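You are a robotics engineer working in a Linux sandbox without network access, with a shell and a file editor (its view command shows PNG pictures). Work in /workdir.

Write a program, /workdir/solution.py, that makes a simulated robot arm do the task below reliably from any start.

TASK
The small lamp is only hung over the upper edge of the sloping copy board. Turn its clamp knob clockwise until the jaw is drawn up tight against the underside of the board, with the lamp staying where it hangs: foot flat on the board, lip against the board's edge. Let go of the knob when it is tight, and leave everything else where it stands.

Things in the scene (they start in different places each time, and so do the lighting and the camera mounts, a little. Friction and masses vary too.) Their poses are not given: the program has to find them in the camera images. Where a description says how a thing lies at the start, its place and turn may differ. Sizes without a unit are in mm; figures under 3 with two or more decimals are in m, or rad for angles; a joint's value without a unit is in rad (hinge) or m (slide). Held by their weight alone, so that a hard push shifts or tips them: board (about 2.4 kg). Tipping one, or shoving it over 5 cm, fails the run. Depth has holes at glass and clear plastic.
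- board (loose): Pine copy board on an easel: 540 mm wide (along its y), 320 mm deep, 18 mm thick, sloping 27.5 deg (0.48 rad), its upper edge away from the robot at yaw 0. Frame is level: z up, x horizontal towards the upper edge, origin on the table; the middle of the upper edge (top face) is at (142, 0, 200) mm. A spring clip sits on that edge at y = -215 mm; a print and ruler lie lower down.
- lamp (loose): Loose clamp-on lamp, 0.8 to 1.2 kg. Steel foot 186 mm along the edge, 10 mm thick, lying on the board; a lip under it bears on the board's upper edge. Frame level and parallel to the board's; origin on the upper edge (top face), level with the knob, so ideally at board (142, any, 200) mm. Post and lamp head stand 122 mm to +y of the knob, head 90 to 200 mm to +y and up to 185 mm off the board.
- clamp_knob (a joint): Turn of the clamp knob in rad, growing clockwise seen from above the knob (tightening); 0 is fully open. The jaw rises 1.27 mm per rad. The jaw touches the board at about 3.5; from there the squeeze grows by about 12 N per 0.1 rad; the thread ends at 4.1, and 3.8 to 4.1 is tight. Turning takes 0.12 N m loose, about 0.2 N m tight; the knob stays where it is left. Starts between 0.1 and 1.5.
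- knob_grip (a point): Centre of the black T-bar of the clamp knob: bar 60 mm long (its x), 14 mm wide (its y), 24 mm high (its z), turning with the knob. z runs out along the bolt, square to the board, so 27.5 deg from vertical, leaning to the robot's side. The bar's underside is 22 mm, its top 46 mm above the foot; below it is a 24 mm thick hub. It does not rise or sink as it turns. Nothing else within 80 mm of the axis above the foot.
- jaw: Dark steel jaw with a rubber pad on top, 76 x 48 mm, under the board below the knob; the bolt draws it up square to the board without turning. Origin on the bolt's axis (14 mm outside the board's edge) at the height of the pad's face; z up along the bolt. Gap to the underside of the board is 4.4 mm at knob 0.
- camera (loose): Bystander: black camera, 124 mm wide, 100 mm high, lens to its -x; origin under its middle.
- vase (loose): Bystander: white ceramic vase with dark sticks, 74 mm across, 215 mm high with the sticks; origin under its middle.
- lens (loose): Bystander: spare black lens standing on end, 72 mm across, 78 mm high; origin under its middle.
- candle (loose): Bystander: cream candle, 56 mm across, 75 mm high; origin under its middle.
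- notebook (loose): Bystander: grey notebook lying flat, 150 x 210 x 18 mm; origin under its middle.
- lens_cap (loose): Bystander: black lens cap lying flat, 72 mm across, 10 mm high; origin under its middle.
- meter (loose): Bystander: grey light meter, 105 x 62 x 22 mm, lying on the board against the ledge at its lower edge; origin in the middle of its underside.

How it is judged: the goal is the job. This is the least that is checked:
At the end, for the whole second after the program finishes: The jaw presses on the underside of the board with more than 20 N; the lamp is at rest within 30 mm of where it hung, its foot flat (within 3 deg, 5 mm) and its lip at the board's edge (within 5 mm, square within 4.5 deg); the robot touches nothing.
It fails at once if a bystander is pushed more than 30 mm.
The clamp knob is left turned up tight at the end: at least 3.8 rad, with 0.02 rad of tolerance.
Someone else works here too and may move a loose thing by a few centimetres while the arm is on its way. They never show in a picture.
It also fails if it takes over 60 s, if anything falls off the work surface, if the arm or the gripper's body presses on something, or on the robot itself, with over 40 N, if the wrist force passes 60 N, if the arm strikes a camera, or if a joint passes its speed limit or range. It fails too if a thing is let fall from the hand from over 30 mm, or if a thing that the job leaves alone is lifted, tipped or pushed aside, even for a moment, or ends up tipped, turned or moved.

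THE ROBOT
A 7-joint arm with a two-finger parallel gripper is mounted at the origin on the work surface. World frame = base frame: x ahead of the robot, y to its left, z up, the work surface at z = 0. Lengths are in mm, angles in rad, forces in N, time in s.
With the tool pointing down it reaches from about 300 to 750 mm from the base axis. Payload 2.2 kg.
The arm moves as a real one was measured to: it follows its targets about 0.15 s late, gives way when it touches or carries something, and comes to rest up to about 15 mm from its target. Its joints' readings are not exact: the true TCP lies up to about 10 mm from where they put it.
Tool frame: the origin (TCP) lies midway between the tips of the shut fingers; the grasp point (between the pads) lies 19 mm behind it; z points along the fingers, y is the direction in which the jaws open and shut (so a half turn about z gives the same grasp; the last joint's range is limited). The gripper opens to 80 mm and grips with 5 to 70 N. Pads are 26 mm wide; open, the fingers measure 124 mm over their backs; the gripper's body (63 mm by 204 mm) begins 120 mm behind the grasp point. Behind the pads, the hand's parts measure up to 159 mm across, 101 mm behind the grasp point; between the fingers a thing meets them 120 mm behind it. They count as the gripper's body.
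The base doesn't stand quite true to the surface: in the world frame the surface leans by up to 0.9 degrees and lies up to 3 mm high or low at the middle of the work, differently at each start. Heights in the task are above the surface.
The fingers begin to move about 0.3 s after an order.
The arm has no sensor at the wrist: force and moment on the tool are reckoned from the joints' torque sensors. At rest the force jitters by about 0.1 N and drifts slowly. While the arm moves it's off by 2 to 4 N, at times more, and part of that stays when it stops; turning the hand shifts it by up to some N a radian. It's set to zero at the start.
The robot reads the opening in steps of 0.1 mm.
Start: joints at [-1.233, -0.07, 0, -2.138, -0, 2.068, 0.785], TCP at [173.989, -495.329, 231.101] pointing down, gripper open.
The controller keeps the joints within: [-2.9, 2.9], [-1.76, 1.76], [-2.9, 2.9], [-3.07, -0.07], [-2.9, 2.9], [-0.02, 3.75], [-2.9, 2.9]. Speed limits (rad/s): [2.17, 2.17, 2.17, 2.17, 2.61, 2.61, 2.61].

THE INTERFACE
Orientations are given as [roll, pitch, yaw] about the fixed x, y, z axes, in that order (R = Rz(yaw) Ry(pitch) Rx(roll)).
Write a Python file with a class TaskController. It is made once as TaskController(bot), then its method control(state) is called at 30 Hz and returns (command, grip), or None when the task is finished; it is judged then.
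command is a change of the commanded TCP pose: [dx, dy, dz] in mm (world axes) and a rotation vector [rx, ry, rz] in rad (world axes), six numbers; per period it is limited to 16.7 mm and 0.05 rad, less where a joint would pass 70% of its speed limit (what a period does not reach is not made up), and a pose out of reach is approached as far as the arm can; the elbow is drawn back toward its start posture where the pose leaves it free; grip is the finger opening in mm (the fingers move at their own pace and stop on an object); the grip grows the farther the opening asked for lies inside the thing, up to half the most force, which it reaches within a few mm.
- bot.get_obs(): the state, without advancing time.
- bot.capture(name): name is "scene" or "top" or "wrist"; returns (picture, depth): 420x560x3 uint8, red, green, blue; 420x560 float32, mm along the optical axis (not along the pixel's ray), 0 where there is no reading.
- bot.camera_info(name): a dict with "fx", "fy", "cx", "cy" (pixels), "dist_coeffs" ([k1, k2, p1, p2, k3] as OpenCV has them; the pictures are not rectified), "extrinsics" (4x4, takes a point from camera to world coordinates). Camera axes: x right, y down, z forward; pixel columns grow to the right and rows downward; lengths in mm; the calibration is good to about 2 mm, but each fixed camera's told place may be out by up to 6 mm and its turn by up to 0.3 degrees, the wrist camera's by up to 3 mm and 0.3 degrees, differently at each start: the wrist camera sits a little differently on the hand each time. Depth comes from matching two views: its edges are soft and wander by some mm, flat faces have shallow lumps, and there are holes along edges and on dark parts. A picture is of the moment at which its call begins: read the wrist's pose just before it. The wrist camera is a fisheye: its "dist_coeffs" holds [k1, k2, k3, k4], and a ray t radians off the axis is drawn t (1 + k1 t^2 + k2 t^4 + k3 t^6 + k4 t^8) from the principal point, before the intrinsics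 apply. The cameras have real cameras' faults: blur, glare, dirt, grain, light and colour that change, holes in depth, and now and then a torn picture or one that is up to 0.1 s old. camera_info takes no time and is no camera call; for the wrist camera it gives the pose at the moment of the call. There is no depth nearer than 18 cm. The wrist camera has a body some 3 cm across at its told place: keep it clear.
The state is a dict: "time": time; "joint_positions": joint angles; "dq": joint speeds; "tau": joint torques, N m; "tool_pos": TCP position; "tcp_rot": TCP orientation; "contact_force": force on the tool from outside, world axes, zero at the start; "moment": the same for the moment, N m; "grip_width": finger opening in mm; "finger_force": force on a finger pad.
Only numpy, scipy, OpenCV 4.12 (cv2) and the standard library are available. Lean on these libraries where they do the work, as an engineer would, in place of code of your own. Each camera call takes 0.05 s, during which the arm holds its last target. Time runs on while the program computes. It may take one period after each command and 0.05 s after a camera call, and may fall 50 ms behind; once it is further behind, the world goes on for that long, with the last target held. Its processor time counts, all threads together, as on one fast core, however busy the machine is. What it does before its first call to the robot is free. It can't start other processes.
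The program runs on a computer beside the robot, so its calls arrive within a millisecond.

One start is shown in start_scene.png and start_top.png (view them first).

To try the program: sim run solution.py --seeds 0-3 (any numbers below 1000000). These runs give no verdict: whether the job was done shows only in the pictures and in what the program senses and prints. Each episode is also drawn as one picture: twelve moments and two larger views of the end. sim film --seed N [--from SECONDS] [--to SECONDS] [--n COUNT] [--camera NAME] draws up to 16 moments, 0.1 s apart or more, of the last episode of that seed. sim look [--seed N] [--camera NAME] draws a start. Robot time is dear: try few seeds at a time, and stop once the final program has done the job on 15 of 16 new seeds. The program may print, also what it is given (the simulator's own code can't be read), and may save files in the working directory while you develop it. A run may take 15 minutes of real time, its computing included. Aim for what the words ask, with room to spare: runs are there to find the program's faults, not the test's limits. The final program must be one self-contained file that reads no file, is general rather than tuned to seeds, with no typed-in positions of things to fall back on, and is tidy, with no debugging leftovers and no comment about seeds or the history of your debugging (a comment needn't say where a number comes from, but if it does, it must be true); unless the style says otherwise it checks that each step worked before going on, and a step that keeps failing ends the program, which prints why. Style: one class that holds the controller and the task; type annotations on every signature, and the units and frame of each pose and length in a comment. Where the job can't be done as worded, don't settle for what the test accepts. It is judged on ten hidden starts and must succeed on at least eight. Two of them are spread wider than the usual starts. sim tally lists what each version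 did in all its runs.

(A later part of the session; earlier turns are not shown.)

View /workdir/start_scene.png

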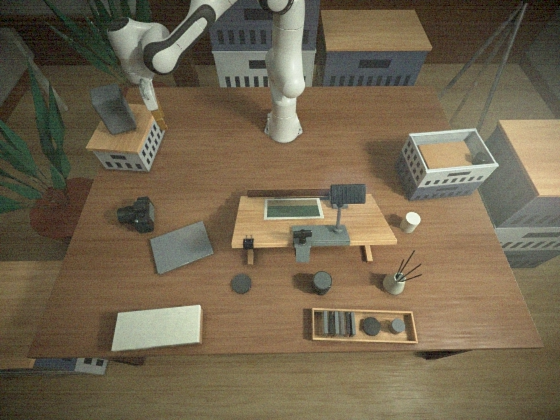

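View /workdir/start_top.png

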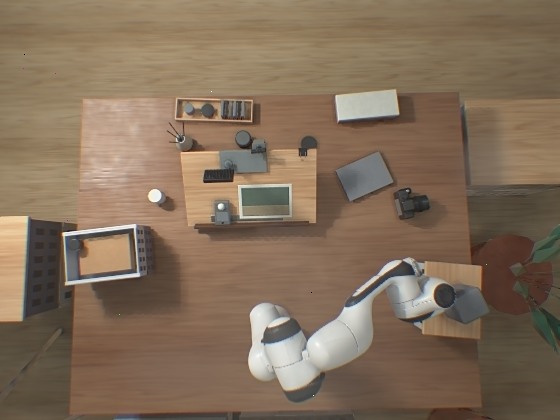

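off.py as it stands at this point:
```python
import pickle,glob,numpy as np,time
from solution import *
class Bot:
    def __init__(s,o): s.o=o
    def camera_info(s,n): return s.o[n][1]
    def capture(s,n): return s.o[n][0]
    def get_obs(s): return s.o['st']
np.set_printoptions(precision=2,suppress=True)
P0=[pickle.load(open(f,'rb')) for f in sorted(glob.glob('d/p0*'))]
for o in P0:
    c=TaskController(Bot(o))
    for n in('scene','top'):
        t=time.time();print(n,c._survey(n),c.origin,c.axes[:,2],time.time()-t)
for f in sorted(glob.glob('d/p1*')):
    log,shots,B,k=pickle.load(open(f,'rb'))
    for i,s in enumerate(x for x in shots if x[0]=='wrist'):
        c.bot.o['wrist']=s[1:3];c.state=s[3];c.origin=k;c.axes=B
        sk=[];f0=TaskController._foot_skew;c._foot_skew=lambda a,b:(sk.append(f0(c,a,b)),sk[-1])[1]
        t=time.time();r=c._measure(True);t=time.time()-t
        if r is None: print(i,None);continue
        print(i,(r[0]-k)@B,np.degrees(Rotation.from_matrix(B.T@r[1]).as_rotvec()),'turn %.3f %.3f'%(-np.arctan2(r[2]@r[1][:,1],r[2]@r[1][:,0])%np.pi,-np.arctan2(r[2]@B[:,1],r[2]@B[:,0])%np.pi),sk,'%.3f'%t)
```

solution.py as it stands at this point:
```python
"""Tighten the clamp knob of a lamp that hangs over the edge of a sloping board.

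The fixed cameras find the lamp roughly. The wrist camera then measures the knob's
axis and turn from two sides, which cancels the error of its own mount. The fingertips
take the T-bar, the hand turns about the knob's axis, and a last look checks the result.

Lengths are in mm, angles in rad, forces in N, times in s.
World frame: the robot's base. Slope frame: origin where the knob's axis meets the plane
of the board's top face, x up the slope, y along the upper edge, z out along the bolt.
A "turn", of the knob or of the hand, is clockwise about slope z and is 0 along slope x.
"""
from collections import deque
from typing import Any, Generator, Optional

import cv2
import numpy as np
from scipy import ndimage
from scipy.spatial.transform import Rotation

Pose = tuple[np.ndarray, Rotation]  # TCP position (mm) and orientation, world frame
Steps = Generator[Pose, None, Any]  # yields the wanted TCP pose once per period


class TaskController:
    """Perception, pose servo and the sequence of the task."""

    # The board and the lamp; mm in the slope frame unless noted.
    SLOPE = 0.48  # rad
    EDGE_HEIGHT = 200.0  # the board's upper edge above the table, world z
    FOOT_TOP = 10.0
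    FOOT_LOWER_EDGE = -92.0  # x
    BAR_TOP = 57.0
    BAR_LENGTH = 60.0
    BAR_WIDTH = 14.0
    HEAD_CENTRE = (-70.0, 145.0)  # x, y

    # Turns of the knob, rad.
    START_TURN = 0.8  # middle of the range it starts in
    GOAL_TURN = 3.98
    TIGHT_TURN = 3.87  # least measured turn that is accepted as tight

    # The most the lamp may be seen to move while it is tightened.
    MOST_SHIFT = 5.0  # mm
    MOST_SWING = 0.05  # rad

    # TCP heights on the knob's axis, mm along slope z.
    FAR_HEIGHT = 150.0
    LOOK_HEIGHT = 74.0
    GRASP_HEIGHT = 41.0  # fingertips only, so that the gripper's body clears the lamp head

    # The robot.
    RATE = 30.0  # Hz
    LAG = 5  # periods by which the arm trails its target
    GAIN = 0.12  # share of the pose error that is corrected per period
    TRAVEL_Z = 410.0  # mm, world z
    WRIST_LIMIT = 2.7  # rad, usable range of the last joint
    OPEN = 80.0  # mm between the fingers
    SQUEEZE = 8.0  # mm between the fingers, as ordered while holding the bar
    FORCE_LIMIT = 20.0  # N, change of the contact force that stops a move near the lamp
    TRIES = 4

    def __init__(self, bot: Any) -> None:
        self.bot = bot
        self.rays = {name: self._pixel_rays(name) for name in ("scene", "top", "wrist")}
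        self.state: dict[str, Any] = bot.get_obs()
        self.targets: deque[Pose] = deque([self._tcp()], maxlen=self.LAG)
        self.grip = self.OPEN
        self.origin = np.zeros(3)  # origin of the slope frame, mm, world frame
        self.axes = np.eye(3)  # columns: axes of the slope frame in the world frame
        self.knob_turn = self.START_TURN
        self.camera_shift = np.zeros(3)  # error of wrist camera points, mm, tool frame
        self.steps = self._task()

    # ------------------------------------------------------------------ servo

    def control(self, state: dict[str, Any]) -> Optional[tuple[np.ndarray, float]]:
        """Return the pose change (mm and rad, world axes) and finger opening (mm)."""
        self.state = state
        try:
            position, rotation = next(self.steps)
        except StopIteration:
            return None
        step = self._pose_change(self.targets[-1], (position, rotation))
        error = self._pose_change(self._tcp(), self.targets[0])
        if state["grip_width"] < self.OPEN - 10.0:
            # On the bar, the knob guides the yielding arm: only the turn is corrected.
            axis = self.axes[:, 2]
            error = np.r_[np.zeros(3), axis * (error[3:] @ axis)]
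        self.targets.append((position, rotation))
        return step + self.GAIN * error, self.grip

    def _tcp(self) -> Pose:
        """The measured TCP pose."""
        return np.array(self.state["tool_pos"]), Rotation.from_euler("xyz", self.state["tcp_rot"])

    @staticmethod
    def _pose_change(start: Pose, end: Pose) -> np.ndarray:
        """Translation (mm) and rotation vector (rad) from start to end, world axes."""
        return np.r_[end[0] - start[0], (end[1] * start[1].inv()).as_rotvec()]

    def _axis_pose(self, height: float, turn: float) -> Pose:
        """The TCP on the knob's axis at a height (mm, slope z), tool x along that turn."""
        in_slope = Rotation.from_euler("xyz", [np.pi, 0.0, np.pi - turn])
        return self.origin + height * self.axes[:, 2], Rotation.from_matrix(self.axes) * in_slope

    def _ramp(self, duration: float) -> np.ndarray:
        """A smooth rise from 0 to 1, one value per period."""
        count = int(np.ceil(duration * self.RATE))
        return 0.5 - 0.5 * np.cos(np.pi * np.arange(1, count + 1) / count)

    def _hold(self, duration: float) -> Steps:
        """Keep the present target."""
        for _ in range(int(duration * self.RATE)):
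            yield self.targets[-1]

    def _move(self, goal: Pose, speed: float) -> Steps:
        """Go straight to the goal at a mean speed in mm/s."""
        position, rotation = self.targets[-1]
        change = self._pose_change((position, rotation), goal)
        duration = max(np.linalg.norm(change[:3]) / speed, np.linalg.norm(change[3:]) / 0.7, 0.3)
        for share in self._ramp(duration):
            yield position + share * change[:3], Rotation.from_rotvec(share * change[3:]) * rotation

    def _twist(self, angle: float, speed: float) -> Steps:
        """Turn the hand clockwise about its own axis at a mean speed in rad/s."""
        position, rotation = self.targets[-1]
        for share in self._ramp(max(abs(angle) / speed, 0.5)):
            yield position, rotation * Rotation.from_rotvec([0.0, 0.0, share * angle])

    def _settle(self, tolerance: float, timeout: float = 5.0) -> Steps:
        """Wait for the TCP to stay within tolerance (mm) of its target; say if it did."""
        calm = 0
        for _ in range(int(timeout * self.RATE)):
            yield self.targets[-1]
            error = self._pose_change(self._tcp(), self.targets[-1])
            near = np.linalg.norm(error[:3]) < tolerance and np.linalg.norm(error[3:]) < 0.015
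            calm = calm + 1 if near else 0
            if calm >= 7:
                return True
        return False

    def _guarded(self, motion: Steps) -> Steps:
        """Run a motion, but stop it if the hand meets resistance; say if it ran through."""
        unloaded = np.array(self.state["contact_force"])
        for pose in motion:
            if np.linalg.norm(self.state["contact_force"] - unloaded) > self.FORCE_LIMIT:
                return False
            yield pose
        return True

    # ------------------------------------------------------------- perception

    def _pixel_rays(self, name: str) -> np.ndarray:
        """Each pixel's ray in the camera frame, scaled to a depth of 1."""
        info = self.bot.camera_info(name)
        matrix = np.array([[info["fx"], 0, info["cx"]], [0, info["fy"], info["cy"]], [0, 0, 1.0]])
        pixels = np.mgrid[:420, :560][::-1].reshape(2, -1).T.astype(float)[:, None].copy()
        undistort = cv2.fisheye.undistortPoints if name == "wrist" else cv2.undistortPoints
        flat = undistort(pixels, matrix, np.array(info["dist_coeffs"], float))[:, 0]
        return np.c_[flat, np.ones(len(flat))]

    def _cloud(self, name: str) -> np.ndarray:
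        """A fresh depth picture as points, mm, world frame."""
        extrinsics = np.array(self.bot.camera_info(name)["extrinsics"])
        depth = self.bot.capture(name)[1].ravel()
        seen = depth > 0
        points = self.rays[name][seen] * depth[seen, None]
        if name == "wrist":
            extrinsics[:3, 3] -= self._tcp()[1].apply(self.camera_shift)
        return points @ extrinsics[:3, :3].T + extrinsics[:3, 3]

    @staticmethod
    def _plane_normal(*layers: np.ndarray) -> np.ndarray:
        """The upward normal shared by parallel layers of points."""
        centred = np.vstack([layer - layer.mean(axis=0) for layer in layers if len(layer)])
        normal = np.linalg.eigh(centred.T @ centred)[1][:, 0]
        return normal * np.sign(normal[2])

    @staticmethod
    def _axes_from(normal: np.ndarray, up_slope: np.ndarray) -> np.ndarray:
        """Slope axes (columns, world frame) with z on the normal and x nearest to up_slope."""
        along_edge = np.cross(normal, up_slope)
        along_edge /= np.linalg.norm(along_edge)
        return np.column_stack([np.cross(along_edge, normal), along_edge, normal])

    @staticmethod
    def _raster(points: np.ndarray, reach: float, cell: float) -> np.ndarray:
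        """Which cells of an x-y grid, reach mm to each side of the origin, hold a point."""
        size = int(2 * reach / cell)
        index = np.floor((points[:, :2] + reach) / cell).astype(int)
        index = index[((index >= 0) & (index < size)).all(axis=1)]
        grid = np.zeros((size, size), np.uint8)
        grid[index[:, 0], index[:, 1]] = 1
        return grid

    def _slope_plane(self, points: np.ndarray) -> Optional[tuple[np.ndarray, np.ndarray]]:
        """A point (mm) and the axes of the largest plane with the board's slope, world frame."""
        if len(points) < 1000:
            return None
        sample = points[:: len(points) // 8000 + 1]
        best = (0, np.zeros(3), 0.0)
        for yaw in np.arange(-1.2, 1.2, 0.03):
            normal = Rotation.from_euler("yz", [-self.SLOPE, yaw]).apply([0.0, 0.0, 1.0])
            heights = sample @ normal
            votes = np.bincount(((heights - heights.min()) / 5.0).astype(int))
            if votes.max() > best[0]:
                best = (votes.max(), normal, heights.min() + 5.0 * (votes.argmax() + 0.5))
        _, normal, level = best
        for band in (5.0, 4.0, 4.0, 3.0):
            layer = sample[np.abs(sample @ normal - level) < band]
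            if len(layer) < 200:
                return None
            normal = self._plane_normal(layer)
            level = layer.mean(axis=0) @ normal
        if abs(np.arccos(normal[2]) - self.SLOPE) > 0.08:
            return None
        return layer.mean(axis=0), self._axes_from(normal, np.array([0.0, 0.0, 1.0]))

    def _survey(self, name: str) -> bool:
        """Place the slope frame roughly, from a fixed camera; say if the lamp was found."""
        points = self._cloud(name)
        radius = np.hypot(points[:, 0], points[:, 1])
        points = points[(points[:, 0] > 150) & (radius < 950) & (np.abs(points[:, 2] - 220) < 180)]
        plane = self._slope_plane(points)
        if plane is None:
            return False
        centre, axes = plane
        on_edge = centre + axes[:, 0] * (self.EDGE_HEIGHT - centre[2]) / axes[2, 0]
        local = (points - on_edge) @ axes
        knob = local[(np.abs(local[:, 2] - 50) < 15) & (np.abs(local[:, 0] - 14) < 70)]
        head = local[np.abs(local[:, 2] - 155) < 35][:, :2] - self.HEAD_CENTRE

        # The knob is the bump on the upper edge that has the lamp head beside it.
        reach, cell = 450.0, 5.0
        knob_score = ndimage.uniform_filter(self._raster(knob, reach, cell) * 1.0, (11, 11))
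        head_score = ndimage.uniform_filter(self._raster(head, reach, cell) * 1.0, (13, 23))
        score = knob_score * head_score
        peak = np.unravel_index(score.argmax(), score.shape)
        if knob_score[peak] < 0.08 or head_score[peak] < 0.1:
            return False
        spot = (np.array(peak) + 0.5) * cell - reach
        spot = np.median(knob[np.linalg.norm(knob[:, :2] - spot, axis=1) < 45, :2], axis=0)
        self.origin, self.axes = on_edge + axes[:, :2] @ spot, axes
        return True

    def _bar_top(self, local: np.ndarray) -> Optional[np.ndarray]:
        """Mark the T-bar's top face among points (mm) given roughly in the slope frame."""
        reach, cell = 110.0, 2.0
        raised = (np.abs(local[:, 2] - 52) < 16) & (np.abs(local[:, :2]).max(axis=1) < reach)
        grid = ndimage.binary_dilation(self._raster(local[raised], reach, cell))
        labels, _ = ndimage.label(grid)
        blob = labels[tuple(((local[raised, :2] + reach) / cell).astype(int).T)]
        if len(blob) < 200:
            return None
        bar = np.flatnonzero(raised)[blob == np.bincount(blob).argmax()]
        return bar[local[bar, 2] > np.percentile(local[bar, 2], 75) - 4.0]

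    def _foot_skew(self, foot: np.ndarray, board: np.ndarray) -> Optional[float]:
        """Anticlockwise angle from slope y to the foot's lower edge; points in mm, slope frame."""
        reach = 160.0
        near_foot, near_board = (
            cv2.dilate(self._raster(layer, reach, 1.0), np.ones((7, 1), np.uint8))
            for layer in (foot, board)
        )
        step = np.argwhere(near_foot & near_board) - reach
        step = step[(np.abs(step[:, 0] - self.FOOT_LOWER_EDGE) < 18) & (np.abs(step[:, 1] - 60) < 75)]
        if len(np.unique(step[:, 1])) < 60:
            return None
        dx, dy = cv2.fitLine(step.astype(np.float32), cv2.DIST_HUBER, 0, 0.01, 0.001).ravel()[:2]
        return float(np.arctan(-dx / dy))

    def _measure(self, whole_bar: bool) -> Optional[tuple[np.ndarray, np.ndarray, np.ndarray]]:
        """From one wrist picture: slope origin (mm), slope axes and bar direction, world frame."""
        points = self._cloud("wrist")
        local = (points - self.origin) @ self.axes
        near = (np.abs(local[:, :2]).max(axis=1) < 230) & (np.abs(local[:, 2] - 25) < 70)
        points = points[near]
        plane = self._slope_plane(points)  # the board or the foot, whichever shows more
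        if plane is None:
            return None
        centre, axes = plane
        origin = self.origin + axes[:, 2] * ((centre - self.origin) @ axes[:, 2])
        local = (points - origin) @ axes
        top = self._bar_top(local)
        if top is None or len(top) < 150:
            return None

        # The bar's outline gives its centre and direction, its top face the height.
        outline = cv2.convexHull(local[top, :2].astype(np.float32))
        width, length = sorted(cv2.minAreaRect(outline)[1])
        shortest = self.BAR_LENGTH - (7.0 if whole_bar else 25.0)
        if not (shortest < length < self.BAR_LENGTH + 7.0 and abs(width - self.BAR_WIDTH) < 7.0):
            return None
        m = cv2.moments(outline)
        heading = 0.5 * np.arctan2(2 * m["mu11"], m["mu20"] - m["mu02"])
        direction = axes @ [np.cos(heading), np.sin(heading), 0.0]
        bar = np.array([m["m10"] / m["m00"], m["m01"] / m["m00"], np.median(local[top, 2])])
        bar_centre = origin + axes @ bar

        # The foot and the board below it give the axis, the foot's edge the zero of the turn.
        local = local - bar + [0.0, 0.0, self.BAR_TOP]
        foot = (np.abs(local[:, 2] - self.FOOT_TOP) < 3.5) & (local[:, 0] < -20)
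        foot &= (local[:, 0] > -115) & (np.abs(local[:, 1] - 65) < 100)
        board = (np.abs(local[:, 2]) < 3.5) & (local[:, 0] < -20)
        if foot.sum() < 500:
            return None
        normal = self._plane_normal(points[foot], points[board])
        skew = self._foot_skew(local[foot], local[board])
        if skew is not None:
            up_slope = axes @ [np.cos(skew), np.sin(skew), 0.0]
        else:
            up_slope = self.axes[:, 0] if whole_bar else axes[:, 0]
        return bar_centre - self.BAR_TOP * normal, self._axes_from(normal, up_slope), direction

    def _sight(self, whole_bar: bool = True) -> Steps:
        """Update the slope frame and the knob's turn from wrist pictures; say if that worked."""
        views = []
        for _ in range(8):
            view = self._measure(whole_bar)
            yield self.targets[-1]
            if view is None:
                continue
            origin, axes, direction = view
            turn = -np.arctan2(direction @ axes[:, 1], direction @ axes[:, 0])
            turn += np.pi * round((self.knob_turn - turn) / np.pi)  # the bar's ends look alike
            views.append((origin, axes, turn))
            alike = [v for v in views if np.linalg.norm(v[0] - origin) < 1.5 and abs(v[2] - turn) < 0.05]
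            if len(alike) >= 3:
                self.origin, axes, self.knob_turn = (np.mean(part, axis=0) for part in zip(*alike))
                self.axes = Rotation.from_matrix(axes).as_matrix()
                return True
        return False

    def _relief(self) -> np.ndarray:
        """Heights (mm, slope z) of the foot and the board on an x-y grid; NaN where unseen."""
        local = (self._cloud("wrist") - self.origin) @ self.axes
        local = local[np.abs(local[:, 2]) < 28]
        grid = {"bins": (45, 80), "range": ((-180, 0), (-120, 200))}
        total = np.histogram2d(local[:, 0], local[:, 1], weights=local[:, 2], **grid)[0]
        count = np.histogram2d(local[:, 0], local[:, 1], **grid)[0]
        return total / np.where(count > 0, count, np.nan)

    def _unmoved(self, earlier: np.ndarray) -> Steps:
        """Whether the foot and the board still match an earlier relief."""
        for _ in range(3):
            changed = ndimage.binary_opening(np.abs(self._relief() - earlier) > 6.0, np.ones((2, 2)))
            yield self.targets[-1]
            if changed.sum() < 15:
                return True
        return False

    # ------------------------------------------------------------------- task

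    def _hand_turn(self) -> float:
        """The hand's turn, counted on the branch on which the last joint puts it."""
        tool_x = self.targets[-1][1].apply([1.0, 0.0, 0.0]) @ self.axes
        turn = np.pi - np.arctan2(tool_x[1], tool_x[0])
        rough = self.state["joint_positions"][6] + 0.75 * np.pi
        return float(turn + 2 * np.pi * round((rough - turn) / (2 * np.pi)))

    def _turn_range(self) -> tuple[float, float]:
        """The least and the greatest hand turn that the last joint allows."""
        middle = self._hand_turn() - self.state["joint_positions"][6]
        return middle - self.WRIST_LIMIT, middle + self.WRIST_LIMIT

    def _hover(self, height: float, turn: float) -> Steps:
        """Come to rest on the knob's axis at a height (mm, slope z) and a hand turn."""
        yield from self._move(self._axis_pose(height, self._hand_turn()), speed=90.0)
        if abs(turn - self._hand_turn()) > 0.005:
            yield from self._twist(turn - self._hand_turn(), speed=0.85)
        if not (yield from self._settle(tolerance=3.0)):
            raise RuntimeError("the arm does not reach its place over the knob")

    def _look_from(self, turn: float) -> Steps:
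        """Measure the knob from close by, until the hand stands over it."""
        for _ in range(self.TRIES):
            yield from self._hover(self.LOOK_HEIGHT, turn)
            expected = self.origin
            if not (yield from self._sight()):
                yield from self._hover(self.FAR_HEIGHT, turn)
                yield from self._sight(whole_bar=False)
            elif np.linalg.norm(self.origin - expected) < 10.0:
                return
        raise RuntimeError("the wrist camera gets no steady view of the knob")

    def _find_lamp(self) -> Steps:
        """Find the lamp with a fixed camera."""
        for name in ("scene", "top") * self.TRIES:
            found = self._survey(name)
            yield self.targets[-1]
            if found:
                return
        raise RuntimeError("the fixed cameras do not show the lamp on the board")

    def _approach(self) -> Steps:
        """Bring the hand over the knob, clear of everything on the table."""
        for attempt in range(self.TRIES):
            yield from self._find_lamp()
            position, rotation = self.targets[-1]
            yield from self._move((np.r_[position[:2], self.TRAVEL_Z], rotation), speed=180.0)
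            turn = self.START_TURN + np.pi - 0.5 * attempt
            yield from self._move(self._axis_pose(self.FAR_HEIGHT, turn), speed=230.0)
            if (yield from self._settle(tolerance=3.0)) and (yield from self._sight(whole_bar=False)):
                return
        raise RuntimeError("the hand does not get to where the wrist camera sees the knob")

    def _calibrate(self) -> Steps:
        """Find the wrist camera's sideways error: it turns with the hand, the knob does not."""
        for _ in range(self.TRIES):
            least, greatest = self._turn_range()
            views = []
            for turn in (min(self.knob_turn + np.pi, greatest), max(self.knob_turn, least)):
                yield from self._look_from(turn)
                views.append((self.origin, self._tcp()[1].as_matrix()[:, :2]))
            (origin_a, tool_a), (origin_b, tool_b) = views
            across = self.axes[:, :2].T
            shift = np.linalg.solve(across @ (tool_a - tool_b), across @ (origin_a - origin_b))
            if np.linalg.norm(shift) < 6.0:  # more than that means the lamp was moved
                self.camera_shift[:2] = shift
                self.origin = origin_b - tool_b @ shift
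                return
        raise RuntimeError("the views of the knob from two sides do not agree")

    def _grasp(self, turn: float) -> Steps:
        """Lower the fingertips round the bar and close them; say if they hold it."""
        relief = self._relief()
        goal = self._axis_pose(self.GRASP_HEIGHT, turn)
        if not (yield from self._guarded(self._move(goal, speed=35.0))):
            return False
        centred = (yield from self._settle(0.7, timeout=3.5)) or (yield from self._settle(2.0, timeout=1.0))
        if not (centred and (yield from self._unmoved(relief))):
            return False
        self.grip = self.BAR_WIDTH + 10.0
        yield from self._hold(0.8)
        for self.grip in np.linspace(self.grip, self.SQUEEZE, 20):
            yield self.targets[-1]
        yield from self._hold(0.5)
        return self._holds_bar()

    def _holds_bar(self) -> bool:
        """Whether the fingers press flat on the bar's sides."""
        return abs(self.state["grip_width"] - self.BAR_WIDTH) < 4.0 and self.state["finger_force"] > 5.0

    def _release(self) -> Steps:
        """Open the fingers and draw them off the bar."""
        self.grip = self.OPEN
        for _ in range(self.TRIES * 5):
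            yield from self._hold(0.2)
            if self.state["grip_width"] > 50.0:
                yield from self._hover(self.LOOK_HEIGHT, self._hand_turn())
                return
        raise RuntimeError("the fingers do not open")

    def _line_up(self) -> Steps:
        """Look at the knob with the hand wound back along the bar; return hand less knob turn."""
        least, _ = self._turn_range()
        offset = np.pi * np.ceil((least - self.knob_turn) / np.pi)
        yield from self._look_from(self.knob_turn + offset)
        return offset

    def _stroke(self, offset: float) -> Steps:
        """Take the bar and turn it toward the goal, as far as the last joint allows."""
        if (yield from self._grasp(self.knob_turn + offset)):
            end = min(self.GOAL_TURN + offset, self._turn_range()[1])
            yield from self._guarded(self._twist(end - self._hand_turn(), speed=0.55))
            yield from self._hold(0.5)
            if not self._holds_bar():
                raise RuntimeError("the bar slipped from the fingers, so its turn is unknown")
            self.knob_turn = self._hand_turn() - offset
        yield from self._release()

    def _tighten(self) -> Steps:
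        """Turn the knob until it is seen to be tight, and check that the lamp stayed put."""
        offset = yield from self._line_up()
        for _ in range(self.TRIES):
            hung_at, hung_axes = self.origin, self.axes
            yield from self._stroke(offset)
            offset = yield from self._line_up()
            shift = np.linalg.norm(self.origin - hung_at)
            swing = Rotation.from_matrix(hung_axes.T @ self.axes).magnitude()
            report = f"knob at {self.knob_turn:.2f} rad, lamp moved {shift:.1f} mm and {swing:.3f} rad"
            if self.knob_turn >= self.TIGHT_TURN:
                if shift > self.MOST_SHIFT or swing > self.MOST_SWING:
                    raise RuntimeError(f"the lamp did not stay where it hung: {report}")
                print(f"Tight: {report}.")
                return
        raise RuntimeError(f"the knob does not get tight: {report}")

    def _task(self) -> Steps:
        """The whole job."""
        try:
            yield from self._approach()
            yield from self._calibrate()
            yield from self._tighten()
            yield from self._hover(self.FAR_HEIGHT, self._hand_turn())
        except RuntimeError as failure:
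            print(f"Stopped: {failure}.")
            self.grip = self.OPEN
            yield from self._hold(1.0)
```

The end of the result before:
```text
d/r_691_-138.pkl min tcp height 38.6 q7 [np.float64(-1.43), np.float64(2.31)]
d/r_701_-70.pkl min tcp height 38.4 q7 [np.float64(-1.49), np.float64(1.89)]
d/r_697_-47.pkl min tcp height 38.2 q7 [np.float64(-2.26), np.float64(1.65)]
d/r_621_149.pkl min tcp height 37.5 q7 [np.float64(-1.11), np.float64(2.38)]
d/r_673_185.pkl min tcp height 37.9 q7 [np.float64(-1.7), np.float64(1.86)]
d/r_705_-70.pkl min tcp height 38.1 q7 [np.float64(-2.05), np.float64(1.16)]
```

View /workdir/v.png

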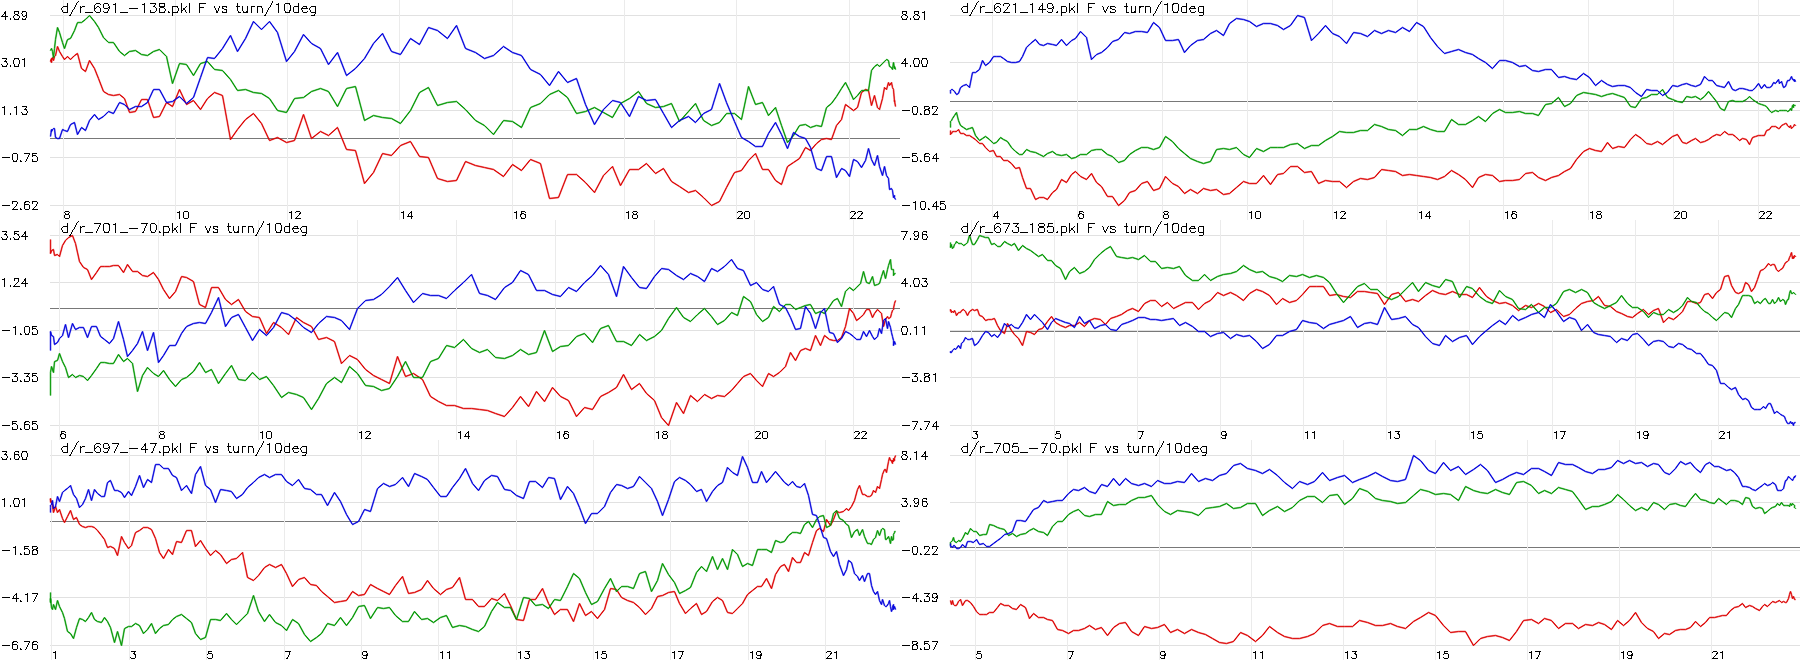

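```bash
cd /workdir; cat > v7.py <<'E'
import pickle,glob,numpy as np,cv2
from off import Bot,P0
from solution import *
log,shots,B,k,ev=pickle.load(open('d/r_697_-47.pkl','rb'))
c=TaskController(Bot(P0[0]));out=[]
for s in shots[1:3]:
    c.bot.o['wrist']=s[:2];c.state=s[2]
    L=(c._cloud('wrist')-k)@B
    I=np.zeros((600,900,3),np.uint8)
    L=L[(abs(L[:,2]-5)<12)&(abs(L[:,1])<220)&(L[:,0]>-240)&(L[:,0]<50)]
    I[(100-2*L[:,0]).astype(int),(450-2*L[:,1]).astype(int)]=cv2.applyColorMap(np.clip((L[:,2]+5)*13,0,255).astype(np.uint8),cv2.COLORMAP_TURBO)[:,0]
    out.append(cv2.dilate(I,np.ones((2,2))))
cv2.imwrite('v.png',np.hstack(out))
E
python3 v7.py >/dev/null
```

View /workdir/v.png

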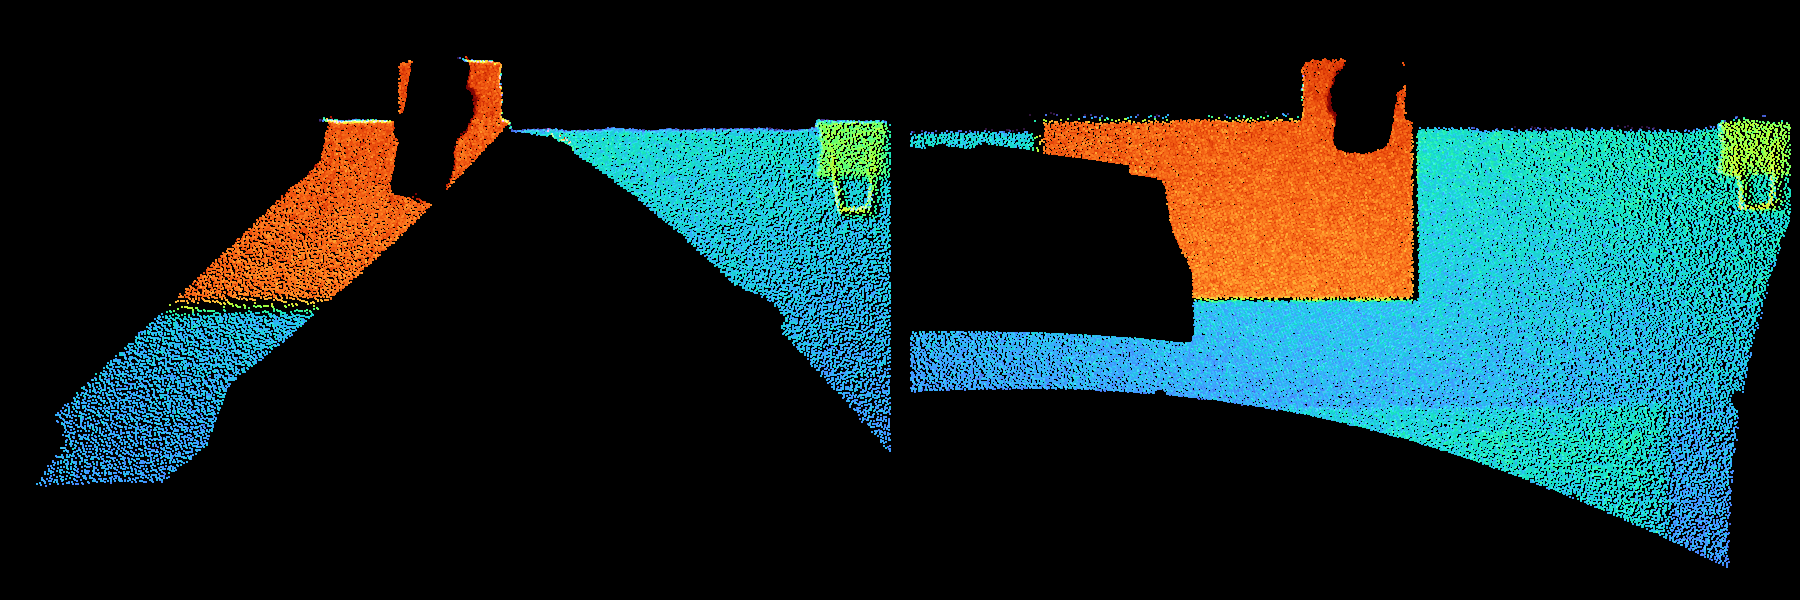

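```bash
cd /workdir; python3 - <<'E'
s=open('solution.py').read()
def rep(a,b):
    global s
    assert s.count(a)==1,a
    s=s.replace(a,b)
a=s.index("        # The foot and the board below it");b=s.index("    def _sight(")
s=s[:a]+'''        # The foot, then the foot and the board beside it, give the direction of the axis.
        for with_board in (False, True, True):
            local = (points - bar_centre) @ axes + [0.0, 0.0, self.BAR_TOP]
            x, y, z = local.T
            foot = (np.abs(z - self.FOOT_TOP) < 4.5) & (x < -20) & (x > -115) & (np.abs(y - 65) < 100)
            if foot.sum() < 500:
                return None
            z = z - np.median(z[foot]) + self.FOOT_TOP
            foot &= np.abs(z - self.FOOT_TOP) < 3.0
            board = (np.abs(z) < 2.5) & (x < -20) & (x > -140) & with_board  # above the print
            axes = self._axes_from(self._plane_normal(points[foot], points[board]), axes[:, 0])

        # The foot's edge gives the zero of the turn; failing that, the slope itself does.
        skew = self._foot_skew(local[foot], local[board])
        if skew is not None:
            up_slope = axes @ [np.cos(skew), np.sin(skew), 0.0]
        else:
            up_slope = self.axes[:, 0] if whole_bar else np.array([0.0, 0.0, 1.0])
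        normal = axes[:, 2]
        return bar_centre - self.BAR_TOP * normal, self._axes_from(normal, up_slope), direction

'''+s[b:]
rep('''                views.append((self.origin, self._tcp()[1].as_matrix()[:, :2]))
            (origin_a, tool_a), (origin_b, tool_b) = views
''','''                bar = self.origin + self.BAR_TOP * self.axes[:, 2]
                views.append((bar, self._tcp()[1].as_matrix()[:, :2]))
            (bar_a, tool_a), (bar_b, tool_b) = views
''')
rep("(origin_a - origin_b)","(bar_a - bar_b)")
rep('''                self.camera_shift[:2] = shift
                self.origin = origin_b - tool_b @ shift''','''                self.camera_shift[:2] = shift
                self.origin = self.origin - tool_b @ shift''')
rep('''        """A smooth rise from 0 to 1, one value per period."""
        count = int(np.ceil(duration * self.RATE))
        return 0.5 - 0.5 * np.cos(np.pi * np.arange(1, count + 1) / count)
''','''        """A rise from 0 to 1 with a soft start and end, one value per period."""
        count = int(np.ceil(duration * self.RATE))
        time = (np.arange(count) + 0.5) / self.RATE
        pace = np.minimum(np.minimum(time, count / self.RATE - time), self.EASE)
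        return np.cumsum(pace) / pace.sum()
''')
rep('''    TRAVEL_Z =''','''    EASE = 0.6  # s, to get up to speed or to stop
    TRAVEL_Z =''')
rep('''        for share in self._ramp(max(abs(angle) / speed, 0.5)):''','''        for share in self._ramp(abs(angle) / speed + self.EASE):''')
rep("own axis at a mean speed in rad/s","own axis at a top speed in rad/s")
rep("self._hand_turn(), speed=0.85)","self._hand_turn(), speed=1.35)")
rep("speed=0.55","speed=0.7")
rep('''                yield from self._hover(self.LOOK_HEIGHT, self._hand_turn())
                return
        raise RuntimeError("the fingers do not open")
''','''                return (yield from self._rise(self.LOOK_HEIGHT))
        raise RuntimeError("the fingers do not open")

    def _rise(self, height: float) -> Steps:
        """Draw back along the knob's axis to a height (mm, slope z)."""
        yield from self._move(self._axis_pose(height, self._hand_turn()), speed=60.0)
        if not (yield from self._settle(tolerance=10.0)):
            raise RuntimeError("the hand does not come away from the knob")
''')
rep('''            yield from self._hover(self.FAR_HEIGHT, self._hand_turn())
        except''','''            yield from self._rise(self.FAR_HEIGHT)
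        except''')
rep('''        if (yield from self._grasp(self.knob_turn + offset)):
            end = min(self.GOAL_TURN + offset, self._turn_range()[1])
''','''        if (yield from self._grasp(self.knob_turn + offset)):
            least, greatest = self._turn_range()
            # Held the other way round, the bar is only brought to where one stroke can finish.
            goal = least + 0.7 if offset > 0 else self.GOAL_TURN
            end = min(goal + offset, greatest)
''')
open('solution.py','w').write(s)
E
cat > v8.py <<'E'
import pickle,glob,os,numpy as np,cv2
from off import Bot,P0
from solution import *
c=TaskController(Bot(P0[0]))
print('##')
for f in sorted(glob.glob('d/r_*'),key=os.path.getmtime)[-9:]:
    log,shots,B,k,ev=pickle.load(open(f,'rb'));o=[]
    for s in shots:
        c.bot.o['wrist']=s[:2];c.state=s[2];c.origin=k;c.axes=B
        r=c._measure(True)
        o.append(None if r is None else np.degrees(Rotation.from_matrix(B.T@r[1]).as_rotvec()))
    print(f,*o)
E
python3 v8.py | sed -n '/##/,$p'
cat solution.py wrap.py > dev.py; sed 's/WRIST_LIMIT = 2.7/WRIST_LIMIT = 2.1/' dev.py > dev2.py; sim run dev2.py --seeds 6
# emulate a stale survey (thing moved on the way) and a move just before the grasp
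cat dev.py - > dev3.py <<'E'
B2=TaskController
class TaskController(B2):
    once=True
    def _survey(s,n):
        r=super()._survey(n); s.origin=s.origin+[35,-35,0]; return r
    def _grasp(s,t):
        if s.once:
            s.once=False; o=s.origin; s.origin=o+12*s.axes[:,1]; rel=s._relief(); s.origin=o
            s._relief=lambda: (delattr(s,'_relief'),rel)[1]
        return (yield from super()._grasp(t))
E
sim run dev3.py --seeds 10
```

```text
##
d/r_643_-90.pkl [-0.34 -0.44  0.  ] [-0.1  -0.49  0.  ] [ 0.26 -0.62  0.01] [ 0.23 -0.59 -0.02] [-0.06 -0.47  0.  ]
d/r_579_-21.pkl [-0.44 -0.47  0.  ] [-0.17 -0.53  0.  ] [-0.14 -0.08  0.13] [-0.15 -0.11  0.02] [-0.05 -0.51  0.  ]
d/r_632_-12.pkl [-0.42 -0.26  0.  ] [-0.17 -0.34  0.  ] [-0.26 -0.24  0.11] [-0.3  -0.24  0.24] [-0.16 -0.39  0.  ]
d/r_691_-138.pkl [-0.21 -0.7   0.  ] [-0.02 -0.72  0.  ] [-0.11 -0.65  0.22] [-0.09 -0.66  0.33] [-0.12 -0.66  0.13]
d/r_701_-70.pkl [-0.44 -0.77  0.  ] [-0.25 -0.77  0.  ] [-0.11 -0.73 -0.04] [-0.1  -0.75  0.08] [-0.1  -0.67 -0.23]
d/r_697_-47.pkl None [ 0.04 -0.66 -0.  ] [-0.13 -0.71 -0.53] [-0.09 -0.77  0.37] [-0.07 -0.66  0.38]
d/r_621_149.pkl [-0.29 -0.43  0.  ] [-0.01 -0.3   0.  ] [ 0.08 -0.63 -0.28] [ 0.07 -0.63 -0.07] [ 0.04 -0.59 -0.13]
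d/r_673_185.pkl [-0.61 -0.48  0.  ] [-0.38 -0.53  0.  ] [-0.08 -0.64  0.04] [-0.09 -0.65  0.41] [-0.11 -0.69  0.31]
d/r_705_-70.pkl [-0.5  -0.74  0.  ] [-0.38 -0.8   0.  ] [ 0.02 -0.56  0.06] [ 0.02 -0.54 -0.  ] [ 0.04 -0.48 -0.1 ]
seed 6: ran (50.9 s, 0.05 s of it while the program computed)
  peaks (forces smoothed over 0.04 s; joint_speed as a share of its limit): {'wrist_N': 4.3, 'joint_speed': 0.58}
  printed:
    0.1 survey scene True [696.65 -47.83 214.69] yaw -0.06
    5.2 sight True 0/3 d [-3.57 -7.74  3.43] rot [-0.8  -1.39 -1.54] knob 0.164 hand 3.915 q7 1.51
    8.4 sight True 0/3 d [-2.18  1.84  0.19] rot [0.22 0.12 0.  ] knob 0.160 hand 3.306 q7 0.97
    12.7 sight True 0/3 d [ 0.12 -0.94 -0.  ] rot [-0.15 -0.07  0.49] knob 0.168 hand 0.315 q7 -2.02
    17.1 sight True 0/3 d [-0.07  0.45  0.07] rot [0.17 0.03 0.  ] knob 0.170 hand 3.309 q7 0.96
    20.9 relief common 792 raw 3 opened 0
    22.9 grasp True 11.718 35.0 cam [-0.12 -0.38  0.  ]
    25.2 release 11.718 35.0 hand 0.943
    31.2 sight True 0/3 d [-0.29 -0.46 -0.03] rot [-0.15  0.02  0.5 ] knob 0.966 hand 0.952 q7 -1.39
    34.4 relief common 2128 raw 7 opened 0
    36.5 grasp True 11.718 35.0 cam [-0.12 -0.38  0.  ]
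    41.9 release 11.718 35.1 hand 3.980
    48.0 sight True 0/3 d [ 0.3  -0.14 -0.1 ] rot [ 0.01  0.04 -0.28] knob 3.975 hand 0.834 q7 -1.50
    Tight: knob at 3.97 rad, lamp moved 0.3 mm and 0.005 rad.
seed 6 drawn, picture: /workdir/pics/film_21_6.png
1 run
seed 10: ran (43.2 s, 0.05 s of it while the program computed)
  peaks (forces smoothed over 0.04 s; joint_speed as a share of its limit): {'wrist_N': 4.54, 'joint_speed': 0.55}
  printed:
    0.1 survey scene True [ 594.17 -210.85  209.25] yaw -0.19
    5.1 sight False 8/8 d [0. 0. 0.] rot [0. 0. 0.] knob 0.800 hand 3.942 q7 1.20
    5.1 survey scene True [ 593.99 -210.3   209.79] yaw -0.19
    7.8 sight True 0/3 d [-34.62  18.02  17.52] rot [-0.71 -1.03 -1.37] knob 1.214 hand 3.418 q7 0.75
    11.1 sight True 0/3 d [ 3.12 -1.12  0.63] rot [-0.01 -0.12  0.  ] knob 1.244 hand 4.356 q7 1.68
    15.6 sight True 0/3 d [-5.29 -4.79 -0.23] rot [0.12 0.22 1.04] knob 1.257 hand 1.233 q7 -1.35
    17.1 sight True 0/3 d [-0.19 -0.09  0.06] rot [-0.04  0.03 -0.04] knob 1.258 hand 1.256 q7 -1.36
    21.9 relief common 1816 raw 69 opened 58
    22.1 grasp False 80.00999999999999 0.0 cam [-1.41 -3.23  0.  ]
    22.1 release 80.00999999999999 0.0 hand 1.258
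    24.8 sight True 0/3 d [-0.08 -0.38  0.05] rot [-0.04  0.02 -0.06] knob 1.259 hand 1.257 q7 -1.39
    27.2 relief common 1917 raw 4 opened 0
    29.3 grasp True 11.844000000000001 35.0 cam [-1.41 -3.23  0.  ]
    34.3 release 11.844000000000001 35.1 hand 3.980
    40.4 sight True 0/3 d [ 0.52  0.21 -0.2 ] rot [ 0.02 -0.   -0.39] knob 3.971 hand 0.832 q7 -1.74
    Tight: knob at 3.97 rad, lamp moved 0.6 mm and 0.007 rad.
seed 10 drawn, picture: /workdir/pics/film_22_10.png
1 run
```

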